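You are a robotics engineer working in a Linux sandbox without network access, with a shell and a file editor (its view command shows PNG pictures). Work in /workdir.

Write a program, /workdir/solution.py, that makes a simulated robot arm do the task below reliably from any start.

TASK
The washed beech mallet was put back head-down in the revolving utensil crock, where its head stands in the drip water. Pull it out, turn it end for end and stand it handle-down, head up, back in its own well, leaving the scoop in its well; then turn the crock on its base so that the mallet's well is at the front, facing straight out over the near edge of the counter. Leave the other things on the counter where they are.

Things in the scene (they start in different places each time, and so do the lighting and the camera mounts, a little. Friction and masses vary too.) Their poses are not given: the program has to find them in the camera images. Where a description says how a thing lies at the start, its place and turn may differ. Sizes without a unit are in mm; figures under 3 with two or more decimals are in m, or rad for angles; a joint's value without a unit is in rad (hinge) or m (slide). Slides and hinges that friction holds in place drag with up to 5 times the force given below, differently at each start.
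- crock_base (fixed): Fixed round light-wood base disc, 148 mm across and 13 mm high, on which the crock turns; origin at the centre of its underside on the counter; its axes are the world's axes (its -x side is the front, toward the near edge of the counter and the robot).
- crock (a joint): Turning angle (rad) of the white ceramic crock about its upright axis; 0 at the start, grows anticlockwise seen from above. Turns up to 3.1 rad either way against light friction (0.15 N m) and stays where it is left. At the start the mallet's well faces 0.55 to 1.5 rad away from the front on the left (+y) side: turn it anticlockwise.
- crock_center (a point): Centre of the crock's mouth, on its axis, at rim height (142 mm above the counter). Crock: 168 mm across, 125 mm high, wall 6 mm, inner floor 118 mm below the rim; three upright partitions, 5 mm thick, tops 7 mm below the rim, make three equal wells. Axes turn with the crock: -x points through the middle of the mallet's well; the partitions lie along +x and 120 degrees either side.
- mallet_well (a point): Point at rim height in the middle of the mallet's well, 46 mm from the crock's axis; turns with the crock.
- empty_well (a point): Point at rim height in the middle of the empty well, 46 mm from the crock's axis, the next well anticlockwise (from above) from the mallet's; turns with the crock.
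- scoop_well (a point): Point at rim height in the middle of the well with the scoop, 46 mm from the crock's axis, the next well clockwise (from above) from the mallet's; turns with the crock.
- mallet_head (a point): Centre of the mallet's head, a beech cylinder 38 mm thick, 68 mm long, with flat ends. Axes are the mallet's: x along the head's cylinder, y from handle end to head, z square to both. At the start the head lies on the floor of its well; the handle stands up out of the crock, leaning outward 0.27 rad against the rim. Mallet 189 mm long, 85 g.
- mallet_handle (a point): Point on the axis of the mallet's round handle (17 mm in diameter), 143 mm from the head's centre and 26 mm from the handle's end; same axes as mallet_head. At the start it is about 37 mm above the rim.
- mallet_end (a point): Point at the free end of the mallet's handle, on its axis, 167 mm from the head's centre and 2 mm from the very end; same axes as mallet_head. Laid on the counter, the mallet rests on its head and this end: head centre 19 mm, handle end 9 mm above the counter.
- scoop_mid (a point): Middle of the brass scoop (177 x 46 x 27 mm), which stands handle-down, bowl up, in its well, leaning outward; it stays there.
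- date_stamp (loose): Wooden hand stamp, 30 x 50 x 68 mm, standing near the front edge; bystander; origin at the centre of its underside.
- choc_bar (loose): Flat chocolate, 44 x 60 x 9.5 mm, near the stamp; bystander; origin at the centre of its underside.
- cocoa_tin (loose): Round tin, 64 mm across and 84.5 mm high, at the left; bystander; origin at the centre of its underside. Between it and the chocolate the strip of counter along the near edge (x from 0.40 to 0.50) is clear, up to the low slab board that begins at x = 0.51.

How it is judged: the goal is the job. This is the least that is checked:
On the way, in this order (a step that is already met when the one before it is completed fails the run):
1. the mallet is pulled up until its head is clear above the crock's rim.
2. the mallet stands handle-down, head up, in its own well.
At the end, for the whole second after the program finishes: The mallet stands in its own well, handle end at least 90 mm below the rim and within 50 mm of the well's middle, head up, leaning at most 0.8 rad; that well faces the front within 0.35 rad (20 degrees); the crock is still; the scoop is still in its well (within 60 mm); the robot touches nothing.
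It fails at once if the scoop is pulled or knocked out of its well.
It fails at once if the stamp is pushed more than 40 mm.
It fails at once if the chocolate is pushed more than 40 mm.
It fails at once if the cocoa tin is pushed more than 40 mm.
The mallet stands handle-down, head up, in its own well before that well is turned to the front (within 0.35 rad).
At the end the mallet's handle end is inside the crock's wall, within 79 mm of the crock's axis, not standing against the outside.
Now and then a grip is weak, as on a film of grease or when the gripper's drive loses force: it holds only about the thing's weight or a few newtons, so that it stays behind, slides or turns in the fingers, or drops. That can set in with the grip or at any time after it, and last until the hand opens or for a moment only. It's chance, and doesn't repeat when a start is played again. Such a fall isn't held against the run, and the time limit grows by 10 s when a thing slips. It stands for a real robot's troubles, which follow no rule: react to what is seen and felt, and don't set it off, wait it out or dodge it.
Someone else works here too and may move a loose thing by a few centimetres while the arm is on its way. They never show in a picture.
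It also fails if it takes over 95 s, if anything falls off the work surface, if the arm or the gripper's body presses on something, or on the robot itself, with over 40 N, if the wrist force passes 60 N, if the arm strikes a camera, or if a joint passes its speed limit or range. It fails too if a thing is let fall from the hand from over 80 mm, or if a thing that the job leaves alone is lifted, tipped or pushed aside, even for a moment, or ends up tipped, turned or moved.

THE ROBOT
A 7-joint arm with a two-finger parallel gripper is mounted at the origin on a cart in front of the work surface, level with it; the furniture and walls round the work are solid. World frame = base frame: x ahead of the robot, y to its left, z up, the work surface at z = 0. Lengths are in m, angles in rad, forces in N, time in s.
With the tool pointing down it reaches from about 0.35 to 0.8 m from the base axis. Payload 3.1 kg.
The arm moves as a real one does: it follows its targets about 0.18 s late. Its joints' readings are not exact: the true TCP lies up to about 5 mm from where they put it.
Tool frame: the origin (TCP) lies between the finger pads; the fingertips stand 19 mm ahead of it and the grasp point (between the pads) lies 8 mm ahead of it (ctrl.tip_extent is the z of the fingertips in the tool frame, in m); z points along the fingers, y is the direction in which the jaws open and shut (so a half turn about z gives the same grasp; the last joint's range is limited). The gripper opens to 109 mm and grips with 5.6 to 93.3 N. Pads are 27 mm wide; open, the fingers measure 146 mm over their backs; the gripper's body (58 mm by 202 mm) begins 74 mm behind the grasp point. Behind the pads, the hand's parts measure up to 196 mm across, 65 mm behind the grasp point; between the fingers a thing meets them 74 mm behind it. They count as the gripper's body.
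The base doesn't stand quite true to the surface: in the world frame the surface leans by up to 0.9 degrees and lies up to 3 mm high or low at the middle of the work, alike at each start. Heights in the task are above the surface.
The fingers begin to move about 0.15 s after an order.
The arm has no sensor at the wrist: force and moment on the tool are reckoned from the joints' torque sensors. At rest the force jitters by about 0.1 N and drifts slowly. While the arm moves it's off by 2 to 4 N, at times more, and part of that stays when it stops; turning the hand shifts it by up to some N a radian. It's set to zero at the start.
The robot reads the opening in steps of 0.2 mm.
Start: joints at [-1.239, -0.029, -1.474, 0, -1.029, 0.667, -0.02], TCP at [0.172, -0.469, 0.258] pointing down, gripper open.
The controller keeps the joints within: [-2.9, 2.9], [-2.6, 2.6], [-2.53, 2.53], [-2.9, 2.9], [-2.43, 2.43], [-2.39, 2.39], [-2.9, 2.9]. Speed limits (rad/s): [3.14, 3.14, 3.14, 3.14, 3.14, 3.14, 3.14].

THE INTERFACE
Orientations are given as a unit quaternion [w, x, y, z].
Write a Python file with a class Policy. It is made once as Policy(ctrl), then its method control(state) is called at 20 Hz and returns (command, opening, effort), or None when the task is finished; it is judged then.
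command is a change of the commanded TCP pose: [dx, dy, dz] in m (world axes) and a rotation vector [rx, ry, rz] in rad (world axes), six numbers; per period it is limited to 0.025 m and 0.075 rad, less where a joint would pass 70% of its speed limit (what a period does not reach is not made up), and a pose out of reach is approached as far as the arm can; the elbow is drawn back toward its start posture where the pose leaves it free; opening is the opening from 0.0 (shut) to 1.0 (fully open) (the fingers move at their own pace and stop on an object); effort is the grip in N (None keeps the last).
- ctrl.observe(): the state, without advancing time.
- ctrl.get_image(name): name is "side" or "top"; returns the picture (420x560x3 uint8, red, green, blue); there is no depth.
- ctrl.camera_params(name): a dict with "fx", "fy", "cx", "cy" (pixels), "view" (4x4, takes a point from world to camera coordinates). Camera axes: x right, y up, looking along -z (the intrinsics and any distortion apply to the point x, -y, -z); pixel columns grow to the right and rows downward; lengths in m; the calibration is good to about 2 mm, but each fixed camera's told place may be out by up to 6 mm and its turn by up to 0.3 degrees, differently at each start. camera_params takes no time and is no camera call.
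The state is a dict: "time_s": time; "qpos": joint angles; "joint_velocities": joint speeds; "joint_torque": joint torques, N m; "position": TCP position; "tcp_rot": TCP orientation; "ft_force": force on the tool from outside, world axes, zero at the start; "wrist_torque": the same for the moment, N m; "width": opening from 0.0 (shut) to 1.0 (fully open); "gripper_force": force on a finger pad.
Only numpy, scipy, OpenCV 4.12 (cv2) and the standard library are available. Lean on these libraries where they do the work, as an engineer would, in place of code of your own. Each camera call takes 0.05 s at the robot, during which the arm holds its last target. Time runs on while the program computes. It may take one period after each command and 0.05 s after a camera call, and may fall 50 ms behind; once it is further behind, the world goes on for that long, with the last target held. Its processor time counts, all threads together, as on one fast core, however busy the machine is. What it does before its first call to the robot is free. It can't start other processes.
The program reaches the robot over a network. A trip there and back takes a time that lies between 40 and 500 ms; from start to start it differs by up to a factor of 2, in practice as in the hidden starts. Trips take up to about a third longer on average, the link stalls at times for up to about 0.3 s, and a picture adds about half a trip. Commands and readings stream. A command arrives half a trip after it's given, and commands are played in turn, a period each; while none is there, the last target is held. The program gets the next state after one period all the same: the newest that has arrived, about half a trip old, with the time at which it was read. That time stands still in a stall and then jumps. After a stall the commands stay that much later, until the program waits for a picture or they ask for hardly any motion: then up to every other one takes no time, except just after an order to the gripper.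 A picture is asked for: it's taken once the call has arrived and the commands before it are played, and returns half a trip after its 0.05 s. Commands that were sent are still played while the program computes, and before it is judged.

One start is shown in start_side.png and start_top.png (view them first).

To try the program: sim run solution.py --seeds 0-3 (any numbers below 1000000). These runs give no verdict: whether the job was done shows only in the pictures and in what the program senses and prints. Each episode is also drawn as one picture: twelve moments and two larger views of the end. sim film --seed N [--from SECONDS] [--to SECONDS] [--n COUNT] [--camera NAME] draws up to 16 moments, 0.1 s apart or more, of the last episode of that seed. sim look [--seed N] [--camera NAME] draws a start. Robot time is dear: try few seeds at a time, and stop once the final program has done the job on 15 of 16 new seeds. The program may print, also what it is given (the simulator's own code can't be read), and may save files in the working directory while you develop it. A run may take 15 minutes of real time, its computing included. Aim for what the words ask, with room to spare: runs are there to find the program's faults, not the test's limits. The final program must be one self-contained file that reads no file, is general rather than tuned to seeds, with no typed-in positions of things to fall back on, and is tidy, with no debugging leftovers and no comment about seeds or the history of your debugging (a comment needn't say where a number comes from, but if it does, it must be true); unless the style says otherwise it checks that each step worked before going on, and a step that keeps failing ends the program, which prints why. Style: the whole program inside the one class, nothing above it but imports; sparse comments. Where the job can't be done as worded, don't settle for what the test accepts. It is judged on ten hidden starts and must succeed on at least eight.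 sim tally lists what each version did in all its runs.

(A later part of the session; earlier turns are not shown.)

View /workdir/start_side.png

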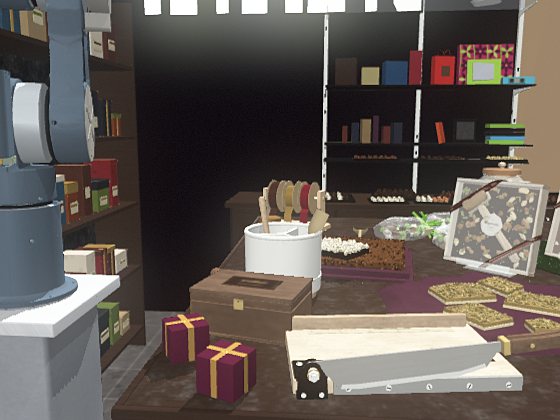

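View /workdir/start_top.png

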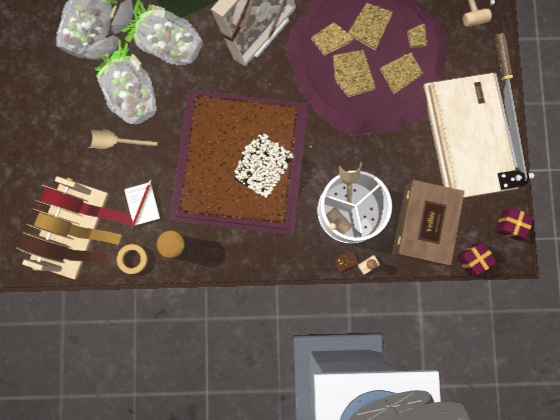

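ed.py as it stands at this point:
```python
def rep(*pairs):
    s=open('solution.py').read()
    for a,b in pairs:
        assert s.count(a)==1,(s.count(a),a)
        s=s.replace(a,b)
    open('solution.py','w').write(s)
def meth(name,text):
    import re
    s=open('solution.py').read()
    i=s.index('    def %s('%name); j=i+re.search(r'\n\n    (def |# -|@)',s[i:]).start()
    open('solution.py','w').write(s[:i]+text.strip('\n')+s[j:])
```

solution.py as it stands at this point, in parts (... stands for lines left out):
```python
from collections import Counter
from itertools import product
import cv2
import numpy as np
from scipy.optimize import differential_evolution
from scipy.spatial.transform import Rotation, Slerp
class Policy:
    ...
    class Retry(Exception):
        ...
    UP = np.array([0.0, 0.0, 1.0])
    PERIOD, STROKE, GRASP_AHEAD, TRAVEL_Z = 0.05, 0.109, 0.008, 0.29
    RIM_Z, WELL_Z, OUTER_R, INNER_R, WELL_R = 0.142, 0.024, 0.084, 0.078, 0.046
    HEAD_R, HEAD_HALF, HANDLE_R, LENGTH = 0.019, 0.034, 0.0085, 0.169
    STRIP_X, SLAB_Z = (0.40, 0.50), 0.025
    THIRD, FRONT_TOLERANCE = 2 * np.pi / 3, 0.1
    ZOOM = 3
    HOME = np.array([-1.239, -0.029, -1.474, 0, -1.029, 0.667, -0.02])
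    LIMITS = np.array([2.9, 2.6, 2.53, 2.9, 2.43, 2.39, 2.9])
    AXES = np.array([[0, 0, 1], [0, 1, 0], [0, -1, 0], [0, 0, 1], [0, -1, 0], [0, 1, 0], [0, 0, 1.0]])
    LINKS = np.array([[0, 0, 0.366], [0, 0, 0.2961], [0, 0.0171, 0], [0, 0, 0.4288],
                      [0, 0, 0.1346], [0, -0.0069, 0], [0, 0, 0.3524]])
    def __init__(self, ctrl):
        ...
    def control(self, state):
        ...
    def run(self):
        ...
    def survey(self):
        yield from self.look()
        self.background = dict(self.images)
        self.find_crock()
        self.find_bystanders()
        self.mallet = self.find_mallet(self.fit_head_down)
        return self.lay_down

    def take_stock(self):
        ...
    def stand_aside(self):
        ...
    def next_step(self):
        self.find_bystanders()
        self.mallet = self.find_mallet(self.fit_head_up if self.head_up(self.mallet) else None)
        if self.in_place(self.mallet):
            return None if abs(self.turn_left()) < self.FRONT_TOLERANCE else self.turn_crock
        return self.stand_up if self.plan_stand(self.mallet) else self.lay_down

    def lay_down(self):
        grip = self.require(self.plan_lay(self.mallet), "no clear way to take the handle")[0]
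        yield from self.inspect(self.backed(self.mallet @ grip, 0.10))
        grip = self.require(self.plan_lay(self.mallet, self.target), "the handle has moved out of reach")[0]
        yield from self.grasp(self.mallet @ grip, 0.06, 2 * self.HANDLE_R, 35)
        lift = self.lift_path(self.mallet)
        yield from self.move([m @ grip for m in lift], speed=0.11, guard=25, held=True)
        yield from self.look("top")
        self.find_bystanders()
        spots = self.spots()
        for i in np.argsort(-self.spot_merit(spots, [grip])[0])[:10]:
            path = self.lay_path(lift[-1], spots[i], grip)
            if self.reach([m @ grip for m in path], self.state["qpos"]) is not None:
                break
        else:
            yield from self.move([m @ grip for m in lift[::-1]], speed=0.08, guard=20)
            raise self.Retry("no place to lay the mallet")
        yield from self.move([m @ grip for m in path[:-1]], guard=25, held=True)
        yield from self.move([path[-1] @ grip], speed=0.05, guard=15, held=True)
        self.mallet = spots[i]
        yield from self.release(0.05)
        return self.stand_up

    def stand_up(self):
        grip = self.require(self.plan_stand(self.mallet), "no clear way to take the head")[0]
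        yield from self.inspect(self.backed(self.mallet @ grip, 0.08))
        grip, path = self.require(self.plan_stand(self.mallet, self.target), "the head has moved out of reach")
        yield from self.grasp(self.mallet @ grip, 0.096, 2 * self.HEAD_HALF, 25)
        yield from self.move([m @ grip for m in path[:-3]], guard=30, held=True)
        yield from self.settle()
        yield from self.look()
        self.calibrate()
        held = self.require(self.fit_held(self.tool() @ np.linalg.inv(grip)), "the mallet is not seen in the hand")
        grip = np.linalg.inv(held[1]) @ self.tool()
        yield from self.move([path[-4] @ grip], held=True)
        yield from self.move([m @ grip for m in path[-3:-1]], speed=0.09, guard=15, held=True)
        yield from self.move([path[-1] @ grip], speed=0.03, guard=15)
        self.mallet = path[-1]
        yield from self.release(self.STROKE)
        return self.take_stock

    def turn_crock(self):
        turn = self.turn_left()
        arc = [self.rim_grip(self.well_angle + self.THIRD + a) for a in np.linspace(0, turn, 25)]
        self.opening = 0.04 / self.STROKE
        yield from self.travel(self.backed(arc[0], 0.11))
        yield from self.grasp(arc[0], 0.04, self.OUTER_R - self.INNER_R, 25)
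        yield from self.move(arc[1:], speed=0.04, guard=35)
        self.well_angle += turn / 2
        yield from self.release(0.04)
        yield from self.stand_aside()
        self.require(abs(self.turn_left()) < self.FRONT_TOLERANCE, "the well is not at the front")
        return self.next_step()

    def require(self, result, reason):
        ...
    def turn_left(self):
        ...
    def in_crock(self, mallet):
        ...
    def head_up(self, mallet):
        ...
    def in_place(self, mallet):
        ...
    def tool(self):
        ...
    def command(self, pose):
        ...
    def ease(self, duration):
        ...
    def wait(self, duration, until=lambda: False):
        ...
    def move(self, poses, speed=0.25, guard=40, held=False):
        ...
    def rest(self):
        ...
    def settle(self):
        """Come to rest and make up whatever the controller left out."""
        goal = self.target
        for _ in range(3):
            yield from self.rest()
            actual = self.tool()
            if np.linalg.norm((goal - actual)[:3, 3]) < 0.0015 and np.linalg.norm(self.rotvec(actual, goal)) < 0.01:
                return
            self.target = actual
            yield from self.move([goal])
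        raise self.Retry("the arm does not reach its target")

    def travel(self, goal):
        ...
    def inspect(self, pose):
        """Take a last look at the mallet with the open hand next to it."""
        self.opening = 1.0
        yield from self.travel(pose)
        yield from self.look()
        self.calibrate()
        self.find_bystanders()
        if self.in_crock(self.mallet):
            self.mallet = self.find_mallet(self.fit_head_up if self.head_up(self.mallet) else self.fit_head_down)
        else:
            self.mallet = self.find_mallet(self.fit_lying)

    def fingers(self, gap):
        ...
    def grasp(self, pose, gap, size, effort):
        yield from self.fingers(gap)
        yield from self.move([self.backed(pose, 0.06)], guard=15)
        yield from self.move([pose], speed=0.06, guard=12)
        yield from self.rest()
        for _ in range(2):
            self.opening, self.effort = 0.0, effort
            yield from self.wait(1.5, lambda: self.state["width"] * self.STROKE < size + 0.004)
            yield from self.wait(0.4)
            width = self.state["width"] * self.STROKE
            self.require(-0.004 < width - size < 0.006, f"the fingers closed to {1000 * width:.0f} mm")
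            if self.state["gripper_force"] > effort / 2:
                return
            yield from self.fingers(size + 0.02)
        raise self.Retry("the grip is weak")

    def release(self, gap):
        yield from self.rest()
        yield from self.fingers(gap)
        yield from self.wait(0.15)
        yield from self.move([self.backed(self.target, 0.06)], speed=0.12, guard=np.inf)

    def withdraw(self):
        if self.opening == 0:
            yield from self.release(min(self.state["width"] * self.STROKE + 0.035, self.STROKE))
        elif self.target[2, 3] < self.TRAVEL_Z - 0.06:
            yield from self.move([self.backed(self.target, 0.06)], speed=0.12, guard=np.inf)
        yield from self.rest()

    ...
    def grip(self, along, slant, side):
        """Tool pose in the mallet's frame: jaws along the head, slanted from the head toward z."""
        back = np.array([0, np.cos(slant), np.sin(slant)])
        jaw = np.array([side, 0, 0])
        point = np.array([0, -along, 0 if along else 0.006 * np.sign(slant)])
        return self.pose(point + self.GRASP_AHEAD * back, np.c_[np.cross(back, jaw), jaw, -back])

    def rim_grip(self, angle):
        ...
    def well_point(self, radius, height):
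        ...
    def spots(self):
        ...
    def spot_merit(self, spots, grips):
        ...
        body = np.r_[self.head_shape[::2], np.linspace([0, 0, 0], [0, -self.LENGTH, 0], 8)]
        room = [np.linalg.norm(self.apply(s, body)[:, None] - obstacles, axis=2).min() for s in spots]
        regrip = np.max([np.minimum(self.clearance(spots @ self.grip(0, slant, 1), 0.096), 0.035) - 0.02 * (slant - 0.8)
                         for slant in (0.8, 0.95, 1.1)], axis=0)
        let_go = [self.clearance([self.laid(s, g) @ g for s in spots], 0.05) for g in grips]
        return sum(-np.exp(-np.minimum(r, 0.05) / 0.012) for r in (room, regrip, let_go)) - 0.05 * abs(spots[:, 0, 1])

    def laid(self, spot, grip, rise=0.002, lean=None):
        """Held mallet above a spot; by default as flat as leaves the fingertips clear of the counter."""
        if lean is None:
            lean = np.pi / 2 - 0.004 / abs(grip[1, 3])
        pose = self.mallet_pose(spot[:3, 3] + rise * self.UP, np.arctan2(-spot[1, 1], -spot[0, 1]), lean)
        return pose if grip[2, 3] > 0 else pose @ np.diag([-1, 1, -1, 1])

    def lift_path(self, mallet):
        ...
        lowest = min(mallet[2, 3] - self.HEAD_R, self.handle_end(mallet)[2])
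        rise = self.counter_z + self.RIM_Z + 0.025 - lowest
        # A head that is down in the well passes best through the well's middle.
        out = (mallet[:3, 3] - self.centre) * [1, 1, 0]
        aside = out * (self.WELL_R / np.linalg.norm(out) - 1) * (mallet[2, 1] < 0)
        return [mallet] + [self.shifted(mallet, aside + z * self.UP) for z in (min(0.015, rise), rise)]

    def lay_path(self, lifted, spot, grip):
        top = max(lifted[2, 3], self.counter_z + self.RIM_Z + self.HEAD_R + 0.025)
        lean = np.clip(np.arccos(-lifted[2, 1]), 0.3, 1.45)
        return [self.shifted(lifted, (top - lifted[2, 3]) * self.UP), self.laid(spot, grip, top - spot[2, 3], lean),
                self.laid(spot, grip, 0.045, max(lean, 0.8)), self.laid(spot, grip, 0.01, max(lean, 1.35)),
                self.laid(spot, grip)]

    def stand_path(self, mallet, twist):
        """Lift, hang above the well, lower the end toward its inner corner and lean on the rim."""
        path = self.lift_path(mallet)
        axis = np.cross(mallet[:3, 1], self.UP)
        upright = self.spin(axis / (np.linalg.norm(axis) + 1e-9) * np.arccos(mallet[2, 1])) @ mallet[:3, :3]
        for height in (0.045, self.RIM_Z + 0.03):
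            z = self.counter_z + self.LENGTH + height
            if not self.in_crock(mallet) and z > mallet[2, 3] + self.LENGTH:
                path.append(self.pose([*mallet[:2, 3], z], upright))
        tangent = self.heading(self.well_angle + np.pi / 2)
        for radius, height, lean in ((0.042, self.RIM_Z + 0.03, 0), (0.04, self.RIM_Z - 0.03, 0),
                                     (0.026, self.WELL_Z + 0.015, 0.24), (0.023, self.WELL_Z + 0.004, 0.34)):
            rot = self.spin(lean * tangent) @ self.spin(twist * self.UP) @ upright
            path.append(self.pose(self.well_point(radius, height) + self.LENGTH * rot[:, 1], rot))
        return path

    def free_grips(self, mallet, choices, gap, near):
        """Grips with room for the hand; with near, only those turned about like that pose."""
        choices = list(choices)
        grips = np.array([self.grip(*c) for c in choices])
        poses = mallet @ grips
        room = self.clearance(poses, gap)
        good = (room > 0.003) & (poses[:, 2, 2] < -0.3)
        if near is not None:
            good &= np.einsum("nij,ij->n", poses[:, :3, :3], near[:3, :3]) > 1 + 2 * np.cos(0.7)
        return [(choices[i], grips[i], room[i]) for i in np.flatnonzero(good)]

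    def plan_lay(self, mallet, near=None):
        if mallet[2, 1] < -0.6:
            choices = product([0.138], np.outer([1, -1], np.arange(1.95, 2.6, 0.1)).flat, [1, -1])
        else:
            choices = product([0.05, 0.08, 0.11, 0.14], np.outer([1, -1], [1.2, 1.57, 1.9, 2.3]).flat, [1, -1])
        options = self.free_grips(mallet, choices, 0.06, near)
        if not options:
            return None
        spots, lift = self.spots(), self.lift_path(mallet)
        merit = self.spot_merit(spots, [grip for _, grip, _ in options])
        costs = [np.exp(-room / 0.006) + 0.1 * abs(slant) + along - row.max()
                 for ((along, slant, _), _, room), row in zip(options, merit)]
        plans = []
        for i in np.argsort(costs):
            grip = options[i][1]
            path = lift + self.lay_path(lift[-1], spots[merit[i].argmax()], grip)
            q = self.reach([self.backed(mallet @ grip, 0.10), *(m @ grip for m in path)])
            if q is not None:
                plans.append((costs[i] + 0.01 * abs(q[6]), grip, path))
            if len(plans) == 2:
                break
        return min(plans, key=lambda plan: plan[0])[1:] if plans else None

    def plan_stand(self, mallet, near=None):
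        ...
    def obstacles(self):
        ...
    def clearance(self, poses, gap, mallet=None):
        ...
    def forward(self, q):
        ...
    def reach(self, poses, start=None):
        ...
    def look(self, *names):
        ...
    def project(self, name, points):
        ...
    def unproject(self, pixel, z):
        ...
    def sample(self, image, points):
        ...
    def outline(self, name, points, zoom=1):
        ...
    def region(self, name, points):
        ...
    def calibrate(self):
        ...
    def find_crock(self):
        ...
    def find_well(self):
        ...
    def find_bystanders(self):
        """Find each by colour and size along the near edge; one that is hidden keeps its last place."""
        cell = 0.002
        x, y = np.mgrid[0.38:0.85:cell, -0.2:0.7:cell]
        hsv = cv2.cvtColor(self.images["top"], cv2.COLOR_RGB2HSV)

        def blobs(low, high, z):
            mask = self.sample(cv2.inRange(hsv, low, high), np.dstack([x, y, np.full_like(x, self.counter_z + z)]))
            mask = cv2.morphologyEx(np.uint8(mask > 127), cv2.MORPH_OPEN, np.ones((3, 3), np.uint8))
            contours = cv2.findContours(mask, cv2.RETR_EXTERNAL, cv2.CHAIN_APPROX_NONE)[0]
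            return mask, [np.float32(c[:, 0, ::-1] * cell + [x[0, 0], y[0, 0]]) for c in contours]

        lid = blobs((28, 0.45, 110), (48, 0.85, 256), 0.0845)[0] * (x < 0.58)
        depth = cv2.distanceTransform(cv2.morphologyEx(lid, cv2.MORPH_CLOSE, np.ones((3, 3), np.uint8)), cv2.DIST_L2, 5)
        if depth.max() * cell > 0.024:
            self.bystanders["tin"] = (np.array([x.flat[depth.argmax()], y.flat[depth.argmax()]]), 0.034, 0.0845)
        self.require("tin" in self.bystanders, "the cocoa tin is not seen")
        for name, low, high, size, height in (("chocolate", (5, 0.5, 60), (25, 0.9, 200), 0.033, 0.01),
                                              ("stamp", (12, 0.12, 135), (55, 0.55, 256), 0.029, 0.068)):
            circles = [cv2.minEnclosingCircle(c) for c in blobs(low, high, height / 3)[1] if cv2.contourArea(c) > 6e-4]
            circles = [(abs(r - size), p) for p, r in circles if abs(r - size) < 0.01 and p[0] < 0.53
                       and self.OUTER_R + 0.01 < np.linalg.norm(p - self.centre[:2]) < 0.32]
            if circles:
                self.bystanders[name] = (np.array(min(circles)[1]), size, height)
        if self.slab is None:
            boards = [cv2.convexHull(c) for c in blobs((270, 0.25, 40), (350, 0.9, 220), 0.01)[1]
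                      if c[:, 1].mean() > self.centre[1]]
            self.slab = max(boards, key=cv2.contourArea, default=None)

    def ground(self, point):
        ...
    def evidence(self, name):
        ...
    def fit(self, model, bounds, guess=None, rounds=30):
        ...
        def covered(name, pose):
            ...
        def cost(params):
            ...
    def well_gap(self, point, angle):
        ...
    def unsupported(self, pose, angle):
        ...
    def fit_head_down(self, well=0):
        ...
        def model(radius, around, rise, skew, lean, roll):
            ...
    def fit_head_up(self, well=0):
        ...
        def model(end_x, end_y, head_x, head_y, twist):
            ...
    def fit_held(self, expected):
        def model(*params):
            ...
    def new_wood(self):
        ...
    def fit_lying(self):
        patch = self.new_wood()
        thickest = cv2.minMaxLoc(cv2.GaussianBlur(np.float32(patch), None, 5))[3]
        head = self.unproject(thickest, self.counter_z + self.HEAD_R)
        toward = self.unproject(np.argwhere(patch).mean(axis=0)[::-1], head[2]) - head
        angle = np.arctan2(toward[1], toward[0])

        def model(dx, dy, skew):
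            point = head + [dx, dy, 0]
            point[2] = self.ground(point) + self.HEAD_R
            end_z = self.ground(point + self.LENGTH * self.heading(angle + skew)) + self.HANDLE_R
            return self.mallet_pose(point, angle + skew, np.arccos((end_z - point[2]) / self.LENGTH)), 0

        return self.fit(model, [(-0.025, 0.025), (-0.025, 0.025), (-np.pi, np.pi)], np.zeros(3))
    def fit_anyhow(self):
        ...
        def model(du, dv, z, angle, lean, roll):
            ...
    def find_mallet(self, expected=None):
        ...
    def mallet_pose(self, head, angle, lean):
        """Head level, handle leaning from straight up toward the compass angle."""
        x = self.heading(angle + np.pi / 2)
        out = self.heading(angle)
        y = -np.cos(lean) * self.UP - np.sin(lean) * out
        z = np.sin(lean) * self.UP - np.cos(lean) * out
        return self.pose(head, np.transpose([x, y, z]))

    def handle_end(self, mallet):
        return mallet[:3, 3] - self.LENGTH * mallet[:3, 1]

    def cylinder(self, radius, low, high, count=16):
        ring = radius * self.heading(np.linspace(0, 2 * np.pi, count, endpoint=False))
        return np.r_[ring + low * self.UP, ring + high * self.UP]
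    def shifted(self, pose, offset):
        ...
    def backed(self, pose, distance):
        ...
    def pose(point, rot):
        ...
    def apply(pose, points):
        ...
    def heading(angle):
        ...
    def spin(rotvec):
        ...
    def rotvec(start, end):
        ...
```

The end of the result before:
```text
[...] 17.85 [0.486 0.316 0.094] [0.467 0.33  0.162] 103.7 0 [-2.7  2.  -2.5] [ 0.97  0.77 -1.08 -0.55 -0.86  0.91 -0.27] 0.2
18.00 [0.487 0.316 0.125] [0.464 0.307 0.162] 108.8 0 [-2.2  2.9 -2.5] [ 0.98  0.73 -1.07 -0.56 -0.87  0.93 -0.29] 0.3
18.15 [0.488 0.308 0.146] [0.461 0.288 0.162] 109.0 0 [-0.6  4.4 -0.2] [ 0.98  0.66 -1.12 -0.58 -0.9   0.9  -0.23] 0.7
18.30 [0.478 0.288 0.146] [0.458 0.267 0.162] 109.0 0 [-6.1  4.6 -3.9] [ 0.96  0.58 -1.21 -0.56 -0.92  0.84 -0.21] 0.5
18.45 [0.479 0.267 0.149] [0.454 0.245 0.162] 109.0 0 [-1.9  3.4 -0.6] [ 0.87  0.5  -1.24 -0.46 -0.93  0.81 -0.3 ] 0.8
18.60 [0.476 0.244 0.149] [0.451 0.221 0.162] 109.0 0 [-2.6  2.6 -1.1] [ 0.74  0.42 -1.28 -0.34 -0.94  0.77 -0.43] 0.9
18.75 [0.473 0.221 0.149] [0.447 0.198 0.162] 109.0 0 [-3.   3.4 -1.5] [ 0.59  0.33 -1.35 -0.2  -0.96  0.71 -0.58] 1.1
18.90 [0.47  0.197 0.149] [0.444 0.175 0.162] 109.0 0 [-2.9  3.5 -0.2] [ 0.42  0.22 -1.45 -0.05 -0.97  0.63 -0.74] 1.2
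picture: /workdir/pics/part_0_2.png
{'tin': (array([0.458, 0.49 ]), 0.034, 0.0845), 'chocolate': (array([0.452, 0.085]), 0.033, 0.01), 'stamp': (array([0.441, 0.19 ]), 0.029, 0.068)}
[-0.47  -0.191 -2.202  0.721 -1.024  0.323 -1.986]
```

```bash
cd /workdir; python3 - <<'E'
from ed import *
meth('move','''
    def move(self, poses, speed=0.25, guard=40, held=False, dwell=0.0):
        """Pass through the poses; stop on a force above guard, or when what is held is lost."""
        poses = self.subdivide([self.target, *poses])
        q, knots = self.state["qpos"], [0.0]
        q = self.solve(self.target, q)[0]
        for a, b in zip(poses, poses[1:]):
            before, q = q, self.solve(b, q)[0]
            knots.append(knots[-1] + max(np.linalg.norm((b - a)[:3, 3]) / speed, np.linalg.norm(self.rotvec(a, b)) / 0.9,
                                         np.abs(q - before).max() / 1.0, 1e-4))
        times = knots[-1] * np.r_[self.ease(knots[-1] + 0.15), np.ones(round(dwell / self.PERIOD))]
        unloaded = self.state["ft_force"].copy()
        trail = [self.tool()]
        for pose in self.interpolate(poses, knots, times):
            trail.append(self.tool())
            if np.linalg.norm(self.state["ft_force"] - unloaded) > guard:
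                yield from self.move([trail[max(len(trail) - 5, 0)]], speed=0.4, guard=np.inf)
                raise self.Retry("the hand met resistance")
            if held and self.state["width"] * self.STROKE < self.HANDLE_R:
                raise self.Retry("the mallet slipped from the fingers")
            yield self.command(pose)
''')
meth('rest','''
    def rest(self, at_least=0.35):
        ready = self.state["time_s"] + at_least
        yield from self.wait(2, lambda: self.state["time_s"] >= ready
                             and np.abs(self.state["joint_velocities"]).max() < 0.04)

    def creep(self, pose, speed):
        yield from self.move([pose], speed, guard=14, dwell=0.4)
        yield from self.rest(0)
''')
meth('reach','''
    def solve(self, pose, q):
        """Joints for a pose, drawn toward the start posture as the controller draws them."""
        for _ in range(25):
            now, jacobian = self.forward(q)
            error = np.r_[(pose - now)[:3, 3], self.rotvec(now, pose)]
            if np.abs(error).max() < 2e-3:
                return q, True
            pull = min(3 * np.abs(error).max(), 0.4) * (self.HOME - q)
            step = pull + np.linalg.lstsq(jacobian, error - jacobian @ pull, rcond=None)[0]
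            q = q + step / max(1, np.abs(step).max() / 0.3)
        return q, False

    def reach(self, poses, q=None):
        """Joints at the end of a path, or None where it nears a joint limit, full stretch or the base."""
        if q is None:
            q = np.r_[np.arctan2(poses[0][1, 3], poses[0][0, 3]), self.HOME[1:]]
            turn = self.forward(q)[0][:3, :3].T @ poses[0][:3, :3]
            q[6] = np.arctan2(turn[1, 0] - turn[0, 1], turn[0, 0] + turn[1, 1])
            q = self.solve(poses[0], q)[0]
            q[6] = (q[6] + np.pi) % (2 * np.pi) - np.pi
        for pose in self.subdivide([poses[0], *poses]):
            q, solved = self.solve(pose, q)
            if not solved or np.any(np.abs(q) > self.LIMITS - 0.2) or q[1] < -0.4 or q[2] > -0.35:
                return None
        return q
''')
meth('lay_path','''
    def lay_path(self, lifted, spot, grip):
        """Carry the head above the rim's height to the spot, then lower it while tipping the handle over."""
        high = self.shifted(lifted, max(self.counter_z + self.RIM_Z + self.HEAD_R + 0.025 - lifted[2, 3], 0) * self.UP)
        rise = high[2, 3] - spot[2, 3]
        path, lean = [high], np.clip(np.arccos(-lifted[2, 1]), 0.3, 1.45)
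        if self.laid(spot, grip)[:3, 0] @ high[:3, 0] < 0:
            # A wide swing is made with the hand upright, by the last joint alone.
            lean = min(np.arccos(grip[1, 2]), 1.45)
            toward = np.cross(high[:3, 0], self.UP) * np.sign(grip[2, 3])
            path.append(self.laid(self.mallet_pose(high[:3, 3], np.arctan2(toward[1], toward[0]), lean), grip, 0, lean))
        return path + [self.laid(spot, grip, rise, lean), self.laid(spot, grip, 0.045, max(lean, 0.8)),
                       self.laid(spot, grip, 0.008, max(lean, 1.35)), self.laid(spot, grip)]
''')
meth('free_grips','''
    def free_grips(self, mallet, choices, gap, near):
        """Grips with room for the hand; with near, only those turned about like that pose."""
        choices = list(choices)
        grips = np.array([self.grip(*c) for c in choices])
        poses = mallet @ grips
        room = self.clearance(poses, gap)
        tips = np.array(list(product([-0.0135, 0.0135], [-gap / 2 - 0.0185, gap / 2 + 0.0185], [self.ctrl.tip_extent])))
        sunk = min(mallet[2, 3] - self.HEAD_R - self.ground(mallet[:3, 3]), 0)
        good = (room > 0.003) & (poses[:, 2, 2] < -0.3)
        good &= [all(tip[2] > self.ground(tip) + sunk for tip in self.apply(pose, tips)) for pose in poses]
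        if near is not None:
            good &= np.einsum("nij,ij->n", poses[:, :3, :3], near[:3, :3]) > 1 + 2 * np.cos(0.7)
        return [(choices[i], grips[i], room[i]) for i in np.flatnonzero(good)]
''')
rep(("    def handle_end(self",'''    def subdivide(self, poses):
        counts = [1 + int(max(np.linalg.norm((b - a)[:3, 3]) / 0.08, np.linalg.norm(self.rotvec(a, b)) / 0.25))
                  for a, b in zip(poses, poses[1:])]
        return self.interpolate(np.array(poses), np.cumsum([0, *counts]), np.arange(sum(counts) + 1))

    def interpolate(self, poses, knots, times):
        rots = Slerp(knots, Rotation.from_matrix(poses[:, :3, :3]))(np.minimum(times, knots[-1])).as_matrix()
        points = np.transpose([np.interp(times, knots, x) for x in poses[:, :3, 3].T])
        return np.array([self.pose(point, rot) for point, rot in zip(points, rots)])

    def handle_end(self'''),
("""        yield from self.move([m @ grip for m in path[:-1]], guard=25, held=True)
        yield from self.move([path[-1] @ grip], speed=0.05, guard=15, held=True)
""","""        yield from self.move([m @ grip for m in path[:-2]], guard=25, held=True)
        yield from self.settle()
        yield from self.move([path[-2] @ grip], speed=0.12, guard=20, held=True)
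        yield from self.creep(path[-1] @ grip, 0.05)
"""),
("""        yield from self.move([path[-1] @ grip], speed=0.03, guard=15)""","""        yield from self.creep(path[-1] @ grip, 0.03)"""),
("""        yield from self.move([pose], speed=0.06, guard=12)
        yield from self.rest()
""","""        yield from self.creep(pose, 0.05)
"""),
("""    def release(self, gap):
        yield from self.rest()
""","""    def release(self, gap):
"""),
("""speed=0.04, guard=35)
""","""speed=0.04, guard=35)
        yield from self.rest(0.5)
"""),
("""        if self.opening == 0:
""","""        yield from self.rest()
        if self.opening == 0:
"""),
("""        self.find_bystanders()
        if self.in_crock(self.mallet):""","""        if self.in_crock(self.mallet):"""),
("""            self.mallet = self.find_mallet(self.fit_lying)
""","""            propped = max(self.mallet[2, 3], self.handle_end(self.mallet)[2]) > self.counter_z + 0.06
            self.mallet = self.find_mallet(self.fit_anyhow if propped else self.fit_lying)
        self.find_bystanders()
"""),
("""        self.find_bystanders()
        self.mallet = self.find_mallet(self.fit_head_up if self.head_up(self.mallet) else None)
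""","""        self.mallet = self.find_mallet(self.fit_head_up if self.head_up(self.mallet) else None)
        self.find_bystanders()
"""),
("""        yield from self.look("top")
        self.find_bystanders()""","""        yield from self.look("top")
        self.mallet = lift[-1]
        self.find_bystanders()"""),
("""        hsv = cv2.cvtColor(self.images["top"], cv2.COLOR_RGB2HSV)
""","""        hsv = cv2.cvtColor(self.images["top"], cv2.COLOR_RGB2HSV)
        for shape in () if self.mallet is None else (1.2 * self.head_shape, self.handle_shape):
            hsv[self.region("top", self.apply(self.mallet, shape))] = 0
"""),
("0.006 * np.sign(slant)","0.004 * np.sign(slant)"),
("rise=0.002, lean=None","rise=0.0, lean=None"),
("""        costs = [np.exp(-room / 0.006) + 0.1 * abs(slant) + along - row.max()
                 for ((along, slant, _), _, room), row in zip(options, merit)]""",
"""        costs = [np.exp(-room / 0.006) + 0.1 * abs(slant) + along - row.max()
                 - 0.4 * self.laid(spots[row.argmax()], grip)[:3, 0] @ mallet[:3, 0]
                 for ((along, slant, _), grip, room), row in zip(options, merit)]"""),
("""        def model(dx, dy, skew):""","""        def model(dx, dy, dz, skew):"""),
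("""            return self.mallet_pose(point, angle + skew, np.arccos((end_z - point[2]) / self.LENGTH)), 0

        return self.fit(model, [(-0.025, 0.025), (-0.025, 0.025), (-np.pi, np.pi)], np.zeros(3))""",
"""            lean = np.arccos((end_z - point[2]) / self.LENGTH)
            return self.mallet_pose(point + dz * self.UP, angle + skew, lean), 2000 * abs(dz)

        return self.fit(model, [(-0.025, 0.025), (-0.025, 0.025), (-0.006, 0.006), (-np.pi, np.pi)], np.zeros(4))"""),
)
E
sed -i 's/^class C:/class C:\n    tip_extent=.019/' off.py; python3 off.py | grep -E "tilt|stand"; python3 mkdbg.py; sim run dbg.py --seeds 2,7,8,11 | grep -v ' cal '
```

```text
   tilt 0.91 spot [0.442 0.225 0.023] [-0.    -0.998  0.06 ] clear [0.017 0.05 ] [-0.245  0.924 -0.754  0.59  -0.836  1.343  0.774] [ 0.851  0.658 -1.197 -0.228 -0.794  0.761  2.456]
   stand [0.411 1.258] [0.036 0.025] [ 0.057  0.064 -1.943  0.452 -0.871  0.281 -1.703] [ 0.598  1.241 -0.557 -0.844 -0.498  1.843 -0.545] 0.36
   tilt 0.59 spot [0.442 0.197 0.019] [-0.    -0.998  0.06 ] clear [0.016 0.051] [-0.173  0.814 -0.76   0.414 -0.83   1.17  -2.333] [ 0.93   0.899 -0.986 -0.38  -0.749  1.04  -0.622]
   stand [0.711 1.045] [0.038 0.024] [-0.267  0.204 -1.971  0.717 -0.882  0.396 -2.164] [ 0.701  0.675 -1.245 -0.882 -0.762  1.043 -0.697] 0.16
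   tilt 0.5 spot [0.442 0.143 0.026] [-0.    -0.998  0.06 ] clear [0.017 0.044] [-0.054  0.802 -0.725  0.281 -0.825  1.216 -2.538] [ 0.916  0.87  -1.065 -0.443 -0.78   1.04  -0.628]
   stand [0.561 1.189] [0.033 0.024] [-0.263  0.114 -1.952  0.565 -0.911  0.376 -2.055] [ 0.749  0.858 -1.078 -0.953 -0.722  1.225 -0.685] 0.21
   tilt 0.72 spot [0.442 0.251 0.019] [ 0.1   -0.993  0.06 ] clear [0.017 0.047] [-0.267  0.618 -1.08   0.542 -0.946  0.98  -2.249] [ 0.981  0.856 -1.003 -0.343 -0.741  0.975 -0.664]
   stand [0.561 1.174] [0.036 0.024] [-0.019  0.179 -1.903  0.601 -0.865  0.339 -1.953] [ 0.653  1.045 -0.786 -0.792 -0.659  1.56  -0.547] 0.12
   tilt 0.72 spot [0.442 0.203 0.022] [-0.295 -0.954  0.06 ] clear [0.017 0.03 ] [-0.13   0.839 -0.769  0.475 -0.877  1.219 -2.376] [ 0.779  0.98  -0.813 -0.259 -0.714  1.123 -0.497]
   stand [0.711 0.983] [0.021 0.025] [-0.29  -0.047 -2.242  0.818 -0.848  0.258 -2.004] [ 0.703  0.821 -0.975 -0.729 -0.709  1.316 -0.525] 0.13
   tilt 0.82 spot [0.442 0.233 0.028] [-0.149 -0.987  0.06 ] clear [0.017 0.05 ] [-0.243  0.854 -0.809  0.667 -0.851  1.132 -2.143] [ 0.84   0.846 -0.958 -0.244 -0.744  0.973 -0.57 ]
   stand [0.711 1.092] [0.047 0.024] [-0.21   0.057 -2.121  0.792 -0.861  0.298 -2.034] [ 0.692  1.028 -0.758 -0.863 -0.591  1.468 -0.773] 0.14
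   tilt 0.81 spot [0.442 0.223 0.025] [-0.    -0.998  0.06 ] clear [0.017 0.05 ] [-0.229  0.87  -0.768  0.536 -0.891  1.249 -2.365] [ 0.887  0.744 -1.107 -0.28  -0.772  0.874 -0.654]
   stand [0.411 1.239] [0.038 0.024] [ 0.053  0.059 -1.942  0.451 -0.874  0.283 -1.705] [ 0.595  1.198 -0.603 -0.831 -0.522  1.797 -0.526] 0.23
   tilt 0.92 spot [0.442 0.257 0.024] [-0.    -0.998  0.06 ] clear [0.016 0.013] [-0.397  0.495 -1.367  0.765 -0.986  0.808 -2.149] [ 0.88   0.724 -1.108 -0.221 -0.762  0.822 -0.664]
   stand [0.411 1.32 ] [0.029 0.025] [ 0.129  0.079 -1.926  0.455 -0.854  0.269 -1.639] [ 1.104  0.269 -2.054 -1.25  -0.874  0.67  -1.076] 0.78
   tilt 0.92 spot [0.442 0.181 0.021] [-0.295 -0.954  0.06 ] clear [0.016 0.039] [-0.271  0.919 -0.786  0.715 -0.863  1.183 -2.188] [ 0.703  0.711 -1.128 -0.186 -0.778  0.823 -0.545]
   stand [0.561 1.206] [0.029 0.024] [-0.197 -0.086 -2.177  0.642 -0.875  0.209 -1.786] [ 0.663  1.228 -0.556 -0.898 -0.485  1.735 -0.703] 0.2
   tilt 0.49 spot [0.442 0.199 0.024] [-0.295 -0.954  0.06 ] clear [0.017 0.05 ] [-0.007  0.726 -0.825  0.205 -0.865  1.169 -2.693] [ 0.814  1.224 -0.546 -0.345 -0.615  1.43  -0.507]
   stand [0.711 0.967] [0.042 0.024] [-0.3   -0.049 -2.239  0.813 -0.853  0.263 -2.006] [ 0.666  0.789 -1.011 -0.742 -0.708  1.274 -0.541] 0.14
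   tilt 0.63 spot [0.442 0.237 0.028] [-0.    -0.998  0.06 ] clear [0.018 0.051] [-0.138  0.849 -0.71   0.41  -0.801  1.273  0.744] [ 0.961  0.993 -0.827 -0.371 -0.742  1.118  2.523]
   stand [0.711 1.072] [0.037 0.025] [-0.182  0.173 -1.987  0.745 -0.876  0.366 -2.098] [ 0.729  0.742 -1.152 -0.883 -0.743  1.134 -0.732] 0.17
   tilt 0.69 spot [0.442 0.201 0.027] [-0.295 -0.954  0.06 ] clear [0.016 0.04 ] [-0.225  0.436 -1.307  0.666 -0.886  0.695 -1.857] [ 0.778  0.969 -0.819 -0.26  -0.719  1.122 -0.5  ]
   stand [0.711 1.115] [0.022 0.025] [-0.296 -0.058 -2.24   0.812 -0.857  0.262 -1.997] [ 0.647  1.318 -0.364 -0.855 -0.371  1.875 -0.831] 0.14
seed 2: ran (53.73 s, 2.33 s of it while the program computed)
  peaks (forces smoothed over 0.04 s; joint_speed as a share of its limit): {'wrist_N': 13.9, 'joint_speed': 0.4}
  printed:
    0.0    fit_head_down 344 0.82 [0.626 0.074 0.05 ] [ 0.239 -0.162 -0.957]
    0.0 found; crock [0.66  0.048 0.007] 0.71 end [0.091 0.008 0.205]
    6.7    fit_head_down 340 0.76 [0.622 0.076 0.05 ] [ 0.212 -0.189 -0.959]
    6.7 found; crock [0.654 0.049 0.007] 0.71 end [ 0.09  -0.001  0.205]
    12.8 grasped 16.3 35 [-2.5 -1.3  1. ] [-0.07  0.73 -0.84  0.32 -0.77  1.2  -2.42]
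    20.4 release 16.3 [-3.3  1.7 -3. ] [ 0.84  0.98 -0.9  -0.4  -0.76  1.14 -0.58]
    25.7    fit_lying 833 0.9 [0.441 0.14  0.019] [-0.156 -0.986  0.062]
    25.7 found; crock [0.656 0.049 0.005] 0.71 end [ 0.311 -0.074  0.004]
    29.6 grasped 67.6 25 [-2.3 -1.1  3.2] [-0.29  0.03 -2.06  0.6  -0.91  0.29 -1.97]
    33.5    fit_held 1393 0.88 [0.623 0.078 0.348] [-0.005 -0.04   0.999]
    33.5 held [0.001 0.003 0.001] [-0.04 -0.   -0.  ]
    37.3 release 67.6 [-1.5  3.6 -3.1] [ 0.71  1.01 -0.85 -0.92 -0.75  1.32 -0.65]
    41.8    fit_head_up 995 0.9 [0.591 0.11  0.184] [-0.266  0.33   0.906]
    41.8 found; crock [0.654 0.049 0.007] 0.71 end [0.017 0.007 0.024]
    46.6 grasped 4.4 25 [ 0.9 -1.8 -0.4] [-0.06  0.44 -1.21 -0.   -0.79  0.71  0.12]
    48.8 release 4.4 [ -0.3 -10.8   5.4] [-0.04  0.61 -1.   -0.01 -0.72  0.81 -0.57]
    51.9    fit_head_up 972 0.86 [0.568 0.054 0.185] [-0.391  0.085  0.916]
    51.9 found; crock [0.654 0.049 0.007] -0.01 end [0.02  0.009 0.024]
    Done: mallet head up, its well -0.01 rad from the front.
    log 16896
seed 7: ran (52.8 s, 2.33 s of it while the program computed)
  peaks (forces smoothed over 0.04 s; joint_speed as a share of its limit): {'wrist_N': 22.89, 'joint_speed': 0.41}
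  printed:
    0.0    fit_head_down 384 0.77 [0.549 0.097 0.048] [ 0.055 -0.274 -0.96 ]
    0.0 found; crock [0.554 0.055 0.005] 1.49 end [0.089 0.007 0.205]
    5.6    fit_head_down 527 0.76 [0.548 0.097 0.046] [ 0.018 -0.282 -0.959]
    5.6 found; crock [0.553 0.056 0.003] 1.49 end [0.089 0.001 0.205]
    9.8 grasped 16.3 35 [-6.2 -4.1  0.2] [-0.41  0.43 -1.46  0.79 -0.97  0.76 -2.12]
    17.1 release 16.3 [-6.2 -1.5 -2.1] [ 0.88  0.73 -1.11 -0.22 -0.77  0.82 -0.66]
    21.7    fit_lying 658 0.9 [0.443 0.254 0.023] [ 0.006 -0.998  0.062]
    21.7 found; crock [0.555 0.056 0.004] 1.49 end [0.375 0.085 0.009]
    25.7 grasped 67.6 25 [-5.8 -4.1  3.4] [ 0.13  0.08 -1.93  0.45 -0.85  0.28 -1.65]
    30.1    fit_held 601 0.77 [0.555 0.098 0.344] [-0.005  0.036  0.999]
    30.1 held [-0.001 -0.001 -0.003] [ 0.026 -0.     0.029]
    34.0 release 67.6 [-6.1 -2.9 -0.7] [ 1.13  0.28 -2.03 -1.22 -1.    0.54 -1.06]
    39.4    fit_head_up 945 0.87 [0.545 0.145 0.183] [-0.054  0.381  0.923]
    39.4 found; crock [0.555 0.058 0.004] 1.49 end [ 0.023 -0.001  0.024]
    44.6 grasped 4.4 25 [-4.1 -2.3  5.4] [ 0.   -0.   -1.68 -0.   -0.98  0.49  0.98]
    48.4 release 4.6 [-11.2  -6.4  17.6] [-0.04  0.31 -1.36 -0.   -0.85  0.63 -0.57]
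    50.9    fit_head_up 978 0.86 [0.468 0.052 0.184] [-0.378 -0.026  0.926]
    50.9 found; crock [0.555 0.058 0.004] -0.03 end [0.023 0.001 0.024]
    Done: mallet head up, its well -0.03 rad from the front.
    log 32144
seed 8: ran (54.78 s, 1.97 s of it while the program computed)
  peaks (forces smoothed over 0.04 s; joint_speed as a share of its limit): {'wrist_N': 8.85, 'joint_speed': 0.47}
  printed:
    0.0    fit_head_down 306 0.75 [0.616 0.102 0.045] [ 0.123 -0.234 -0.964]
    0.0 found; crock [0.635 0.063 0.002] 1.08 end [ 0.088 -0.001  0.206]
    6.3    fit_head_down 309 0.76 [0.614 0.105 0.046] [ 0.138 -0.233 -0.963]
    6.3 found; crock [0.636 0.067 0.003] 1.08 end [0.089 0.004 0.206]
    11.0 grasped 16.3 35 [9.5 9.2 3.5] [-0.24  0.91 -0.8   0.69 -0.75  1.3  -2.22]
    18.8 release 16.3 [ 9.1 10.1 -2.1] [ 0.71  0.71 -1.12 -0.18 -0.77  0.83 -0.54]
    23.6    fit_lying 1003 0.92 [0.445 0.183 0.017] [-0.286 -0.956  0.062]
    23.6 found; crock [0.638 0.066 0.004] 1.08 end [ 0.314 -0.003  0.003]
    28.9 grasped 67.8 25 [9.2 6.8 2. ] [-0.19 -0.06 -2.16  0.64 -0.88  0.2  -1.79]
    33.1    fit_held 1291 0.86 [0.62  0.104 0.346] [-0.002 -0.081  0.997]
    33.1 held [-0.002  0.001  0.001] [-0.079 -0.     0.022]
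    37.0 release 67.6 [ 9.8 10.1 -4.3] [ 0.68  1.34 -0.45 -0.97 -0.5   1.78 -0.74]
    42.6    fit_head_up 938 0.8 [0.609 0.151 0.178] [-0.126  0.425  0.896]
    42.6 found; crock [0.636 0.066 0.003] 1.08 end [ 0.014 -0.001  0.024]
    47.4 grasped 4.4 25 [ 8.2  4.5 -3.6] [-0.02  0.3  -1.37  0.   -0.83  0.64  0.53]
    50.3 release 4.4 [10.1  6.5  6.9] [-0.02  0.55 -1.08 -0.   -0.75  0.77 -0.54]
    52.8    fit_head_up 760 0.81 [0.55  0.08  0.181] [-0.404  0.094  0.91 ]
    52.8 found; crock [0.636 0.066 0.003] 0.01 end [0.018 0.002 0.024]
    Done: mallet head up, its well +0.01 rad from the front.
    log 76876
seed 11: ran (51.76 s, 1.98 s of it while the program computed)
  peaks (forces smoothed over 0.04 s; joint_speed as a share of its limit): {'wrist_N': 19.55, 'joint_speed': 0.44}
  printed:
    0.0    fit_head_down 405 0.71 [0.617 0.125 0.051] [ 0.003 -0.294 -0.956]
    0.0 found; crock [0.623 0.085 0.008] 1.44 end [ 0.09  -0.006  0.205]
    5.2    fit_head_down 427 0.74 [0.627 0.127 0.046] [ 0.042 -0.286 -0.957]
    5.2 found; crock [0.631 0.087 0.003] 1.44 end [ 0.089 -0.001  0.205]
    9.8 grasped 16.3 35 [ 0.9 -0.2  1.7] [-0.21  0.55 -1.17  0.65 -0.85  0.82 -1.94]
    17.2 release 16.3 [ 3.1  3.2 -1.9] [ 0.78  0.99 -0.8  -0.26 -0.72  1.12 -0.5 ]
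    22.5    fit_lying 1115 0.9 [0.444 0.204 0.015] [-0.297 -0.953  0.062]
    22.5 found; crock [0.632 0.085 0.002] 1.44 end [0.296 0.098 0.003]
    26.3 grasped 67.8 25 [ 0.5 -2.8  3.1] [-0.29 -0.   -2.22  0.82 -0.88  0.21 -2.02]
    30.4    fit_held 1372 0.89 [0.625 0.128 0.343] [0.014 0.024 1.   ]
    30.4 held [0.    0.    0.001] [0.022 0.    0.017]
    34.1 release 67.8 [ 0.6  5.9 -3. ] [ 0.8   0.96 -0.88 -0.92 -0.76  1.19 -1.03]
    38.5    fit_head_up 939 0.85 [0.619 0.171 0.181] [-0.086  0.426  0.9  ]
    38.5 found; crock [0.633 0.084 0.005] 1.44 end [ 0.015 -0.003  0.024]
    43.7 grasped 4.4 25 [ 0.8  1.  -0.6] [ 0.04  0.23 -1.44  0.   -0.88  0.59  0.95]
    47.3 release 4.6 [ 0.  11.  17.9] [ 0.01  0.54 -1.08  0.   -0.75  0.77 -0.51]
    49.9    fit_head_up 827 0.87 [0.544 0.088 0.181] [-0.43   0.033  0.902]
    49.9 found; crock [0.633 0.084 0.005] 0.02 end [0.016 0.002 0.024]
    Done: mallet head up, its well +0.02 rad from the front.
    log 69600
seed 2 drawn, picture: /workdir/pics/film_22_2.png
seed 7 drawn, picture: /workdir/pics/film_22_7.png
seed 8 drawn, picture: /workdir/pics/film_22_8.png
seed 11 drawn, picture: /workdir/pics/film_22_11.png
4 run
```

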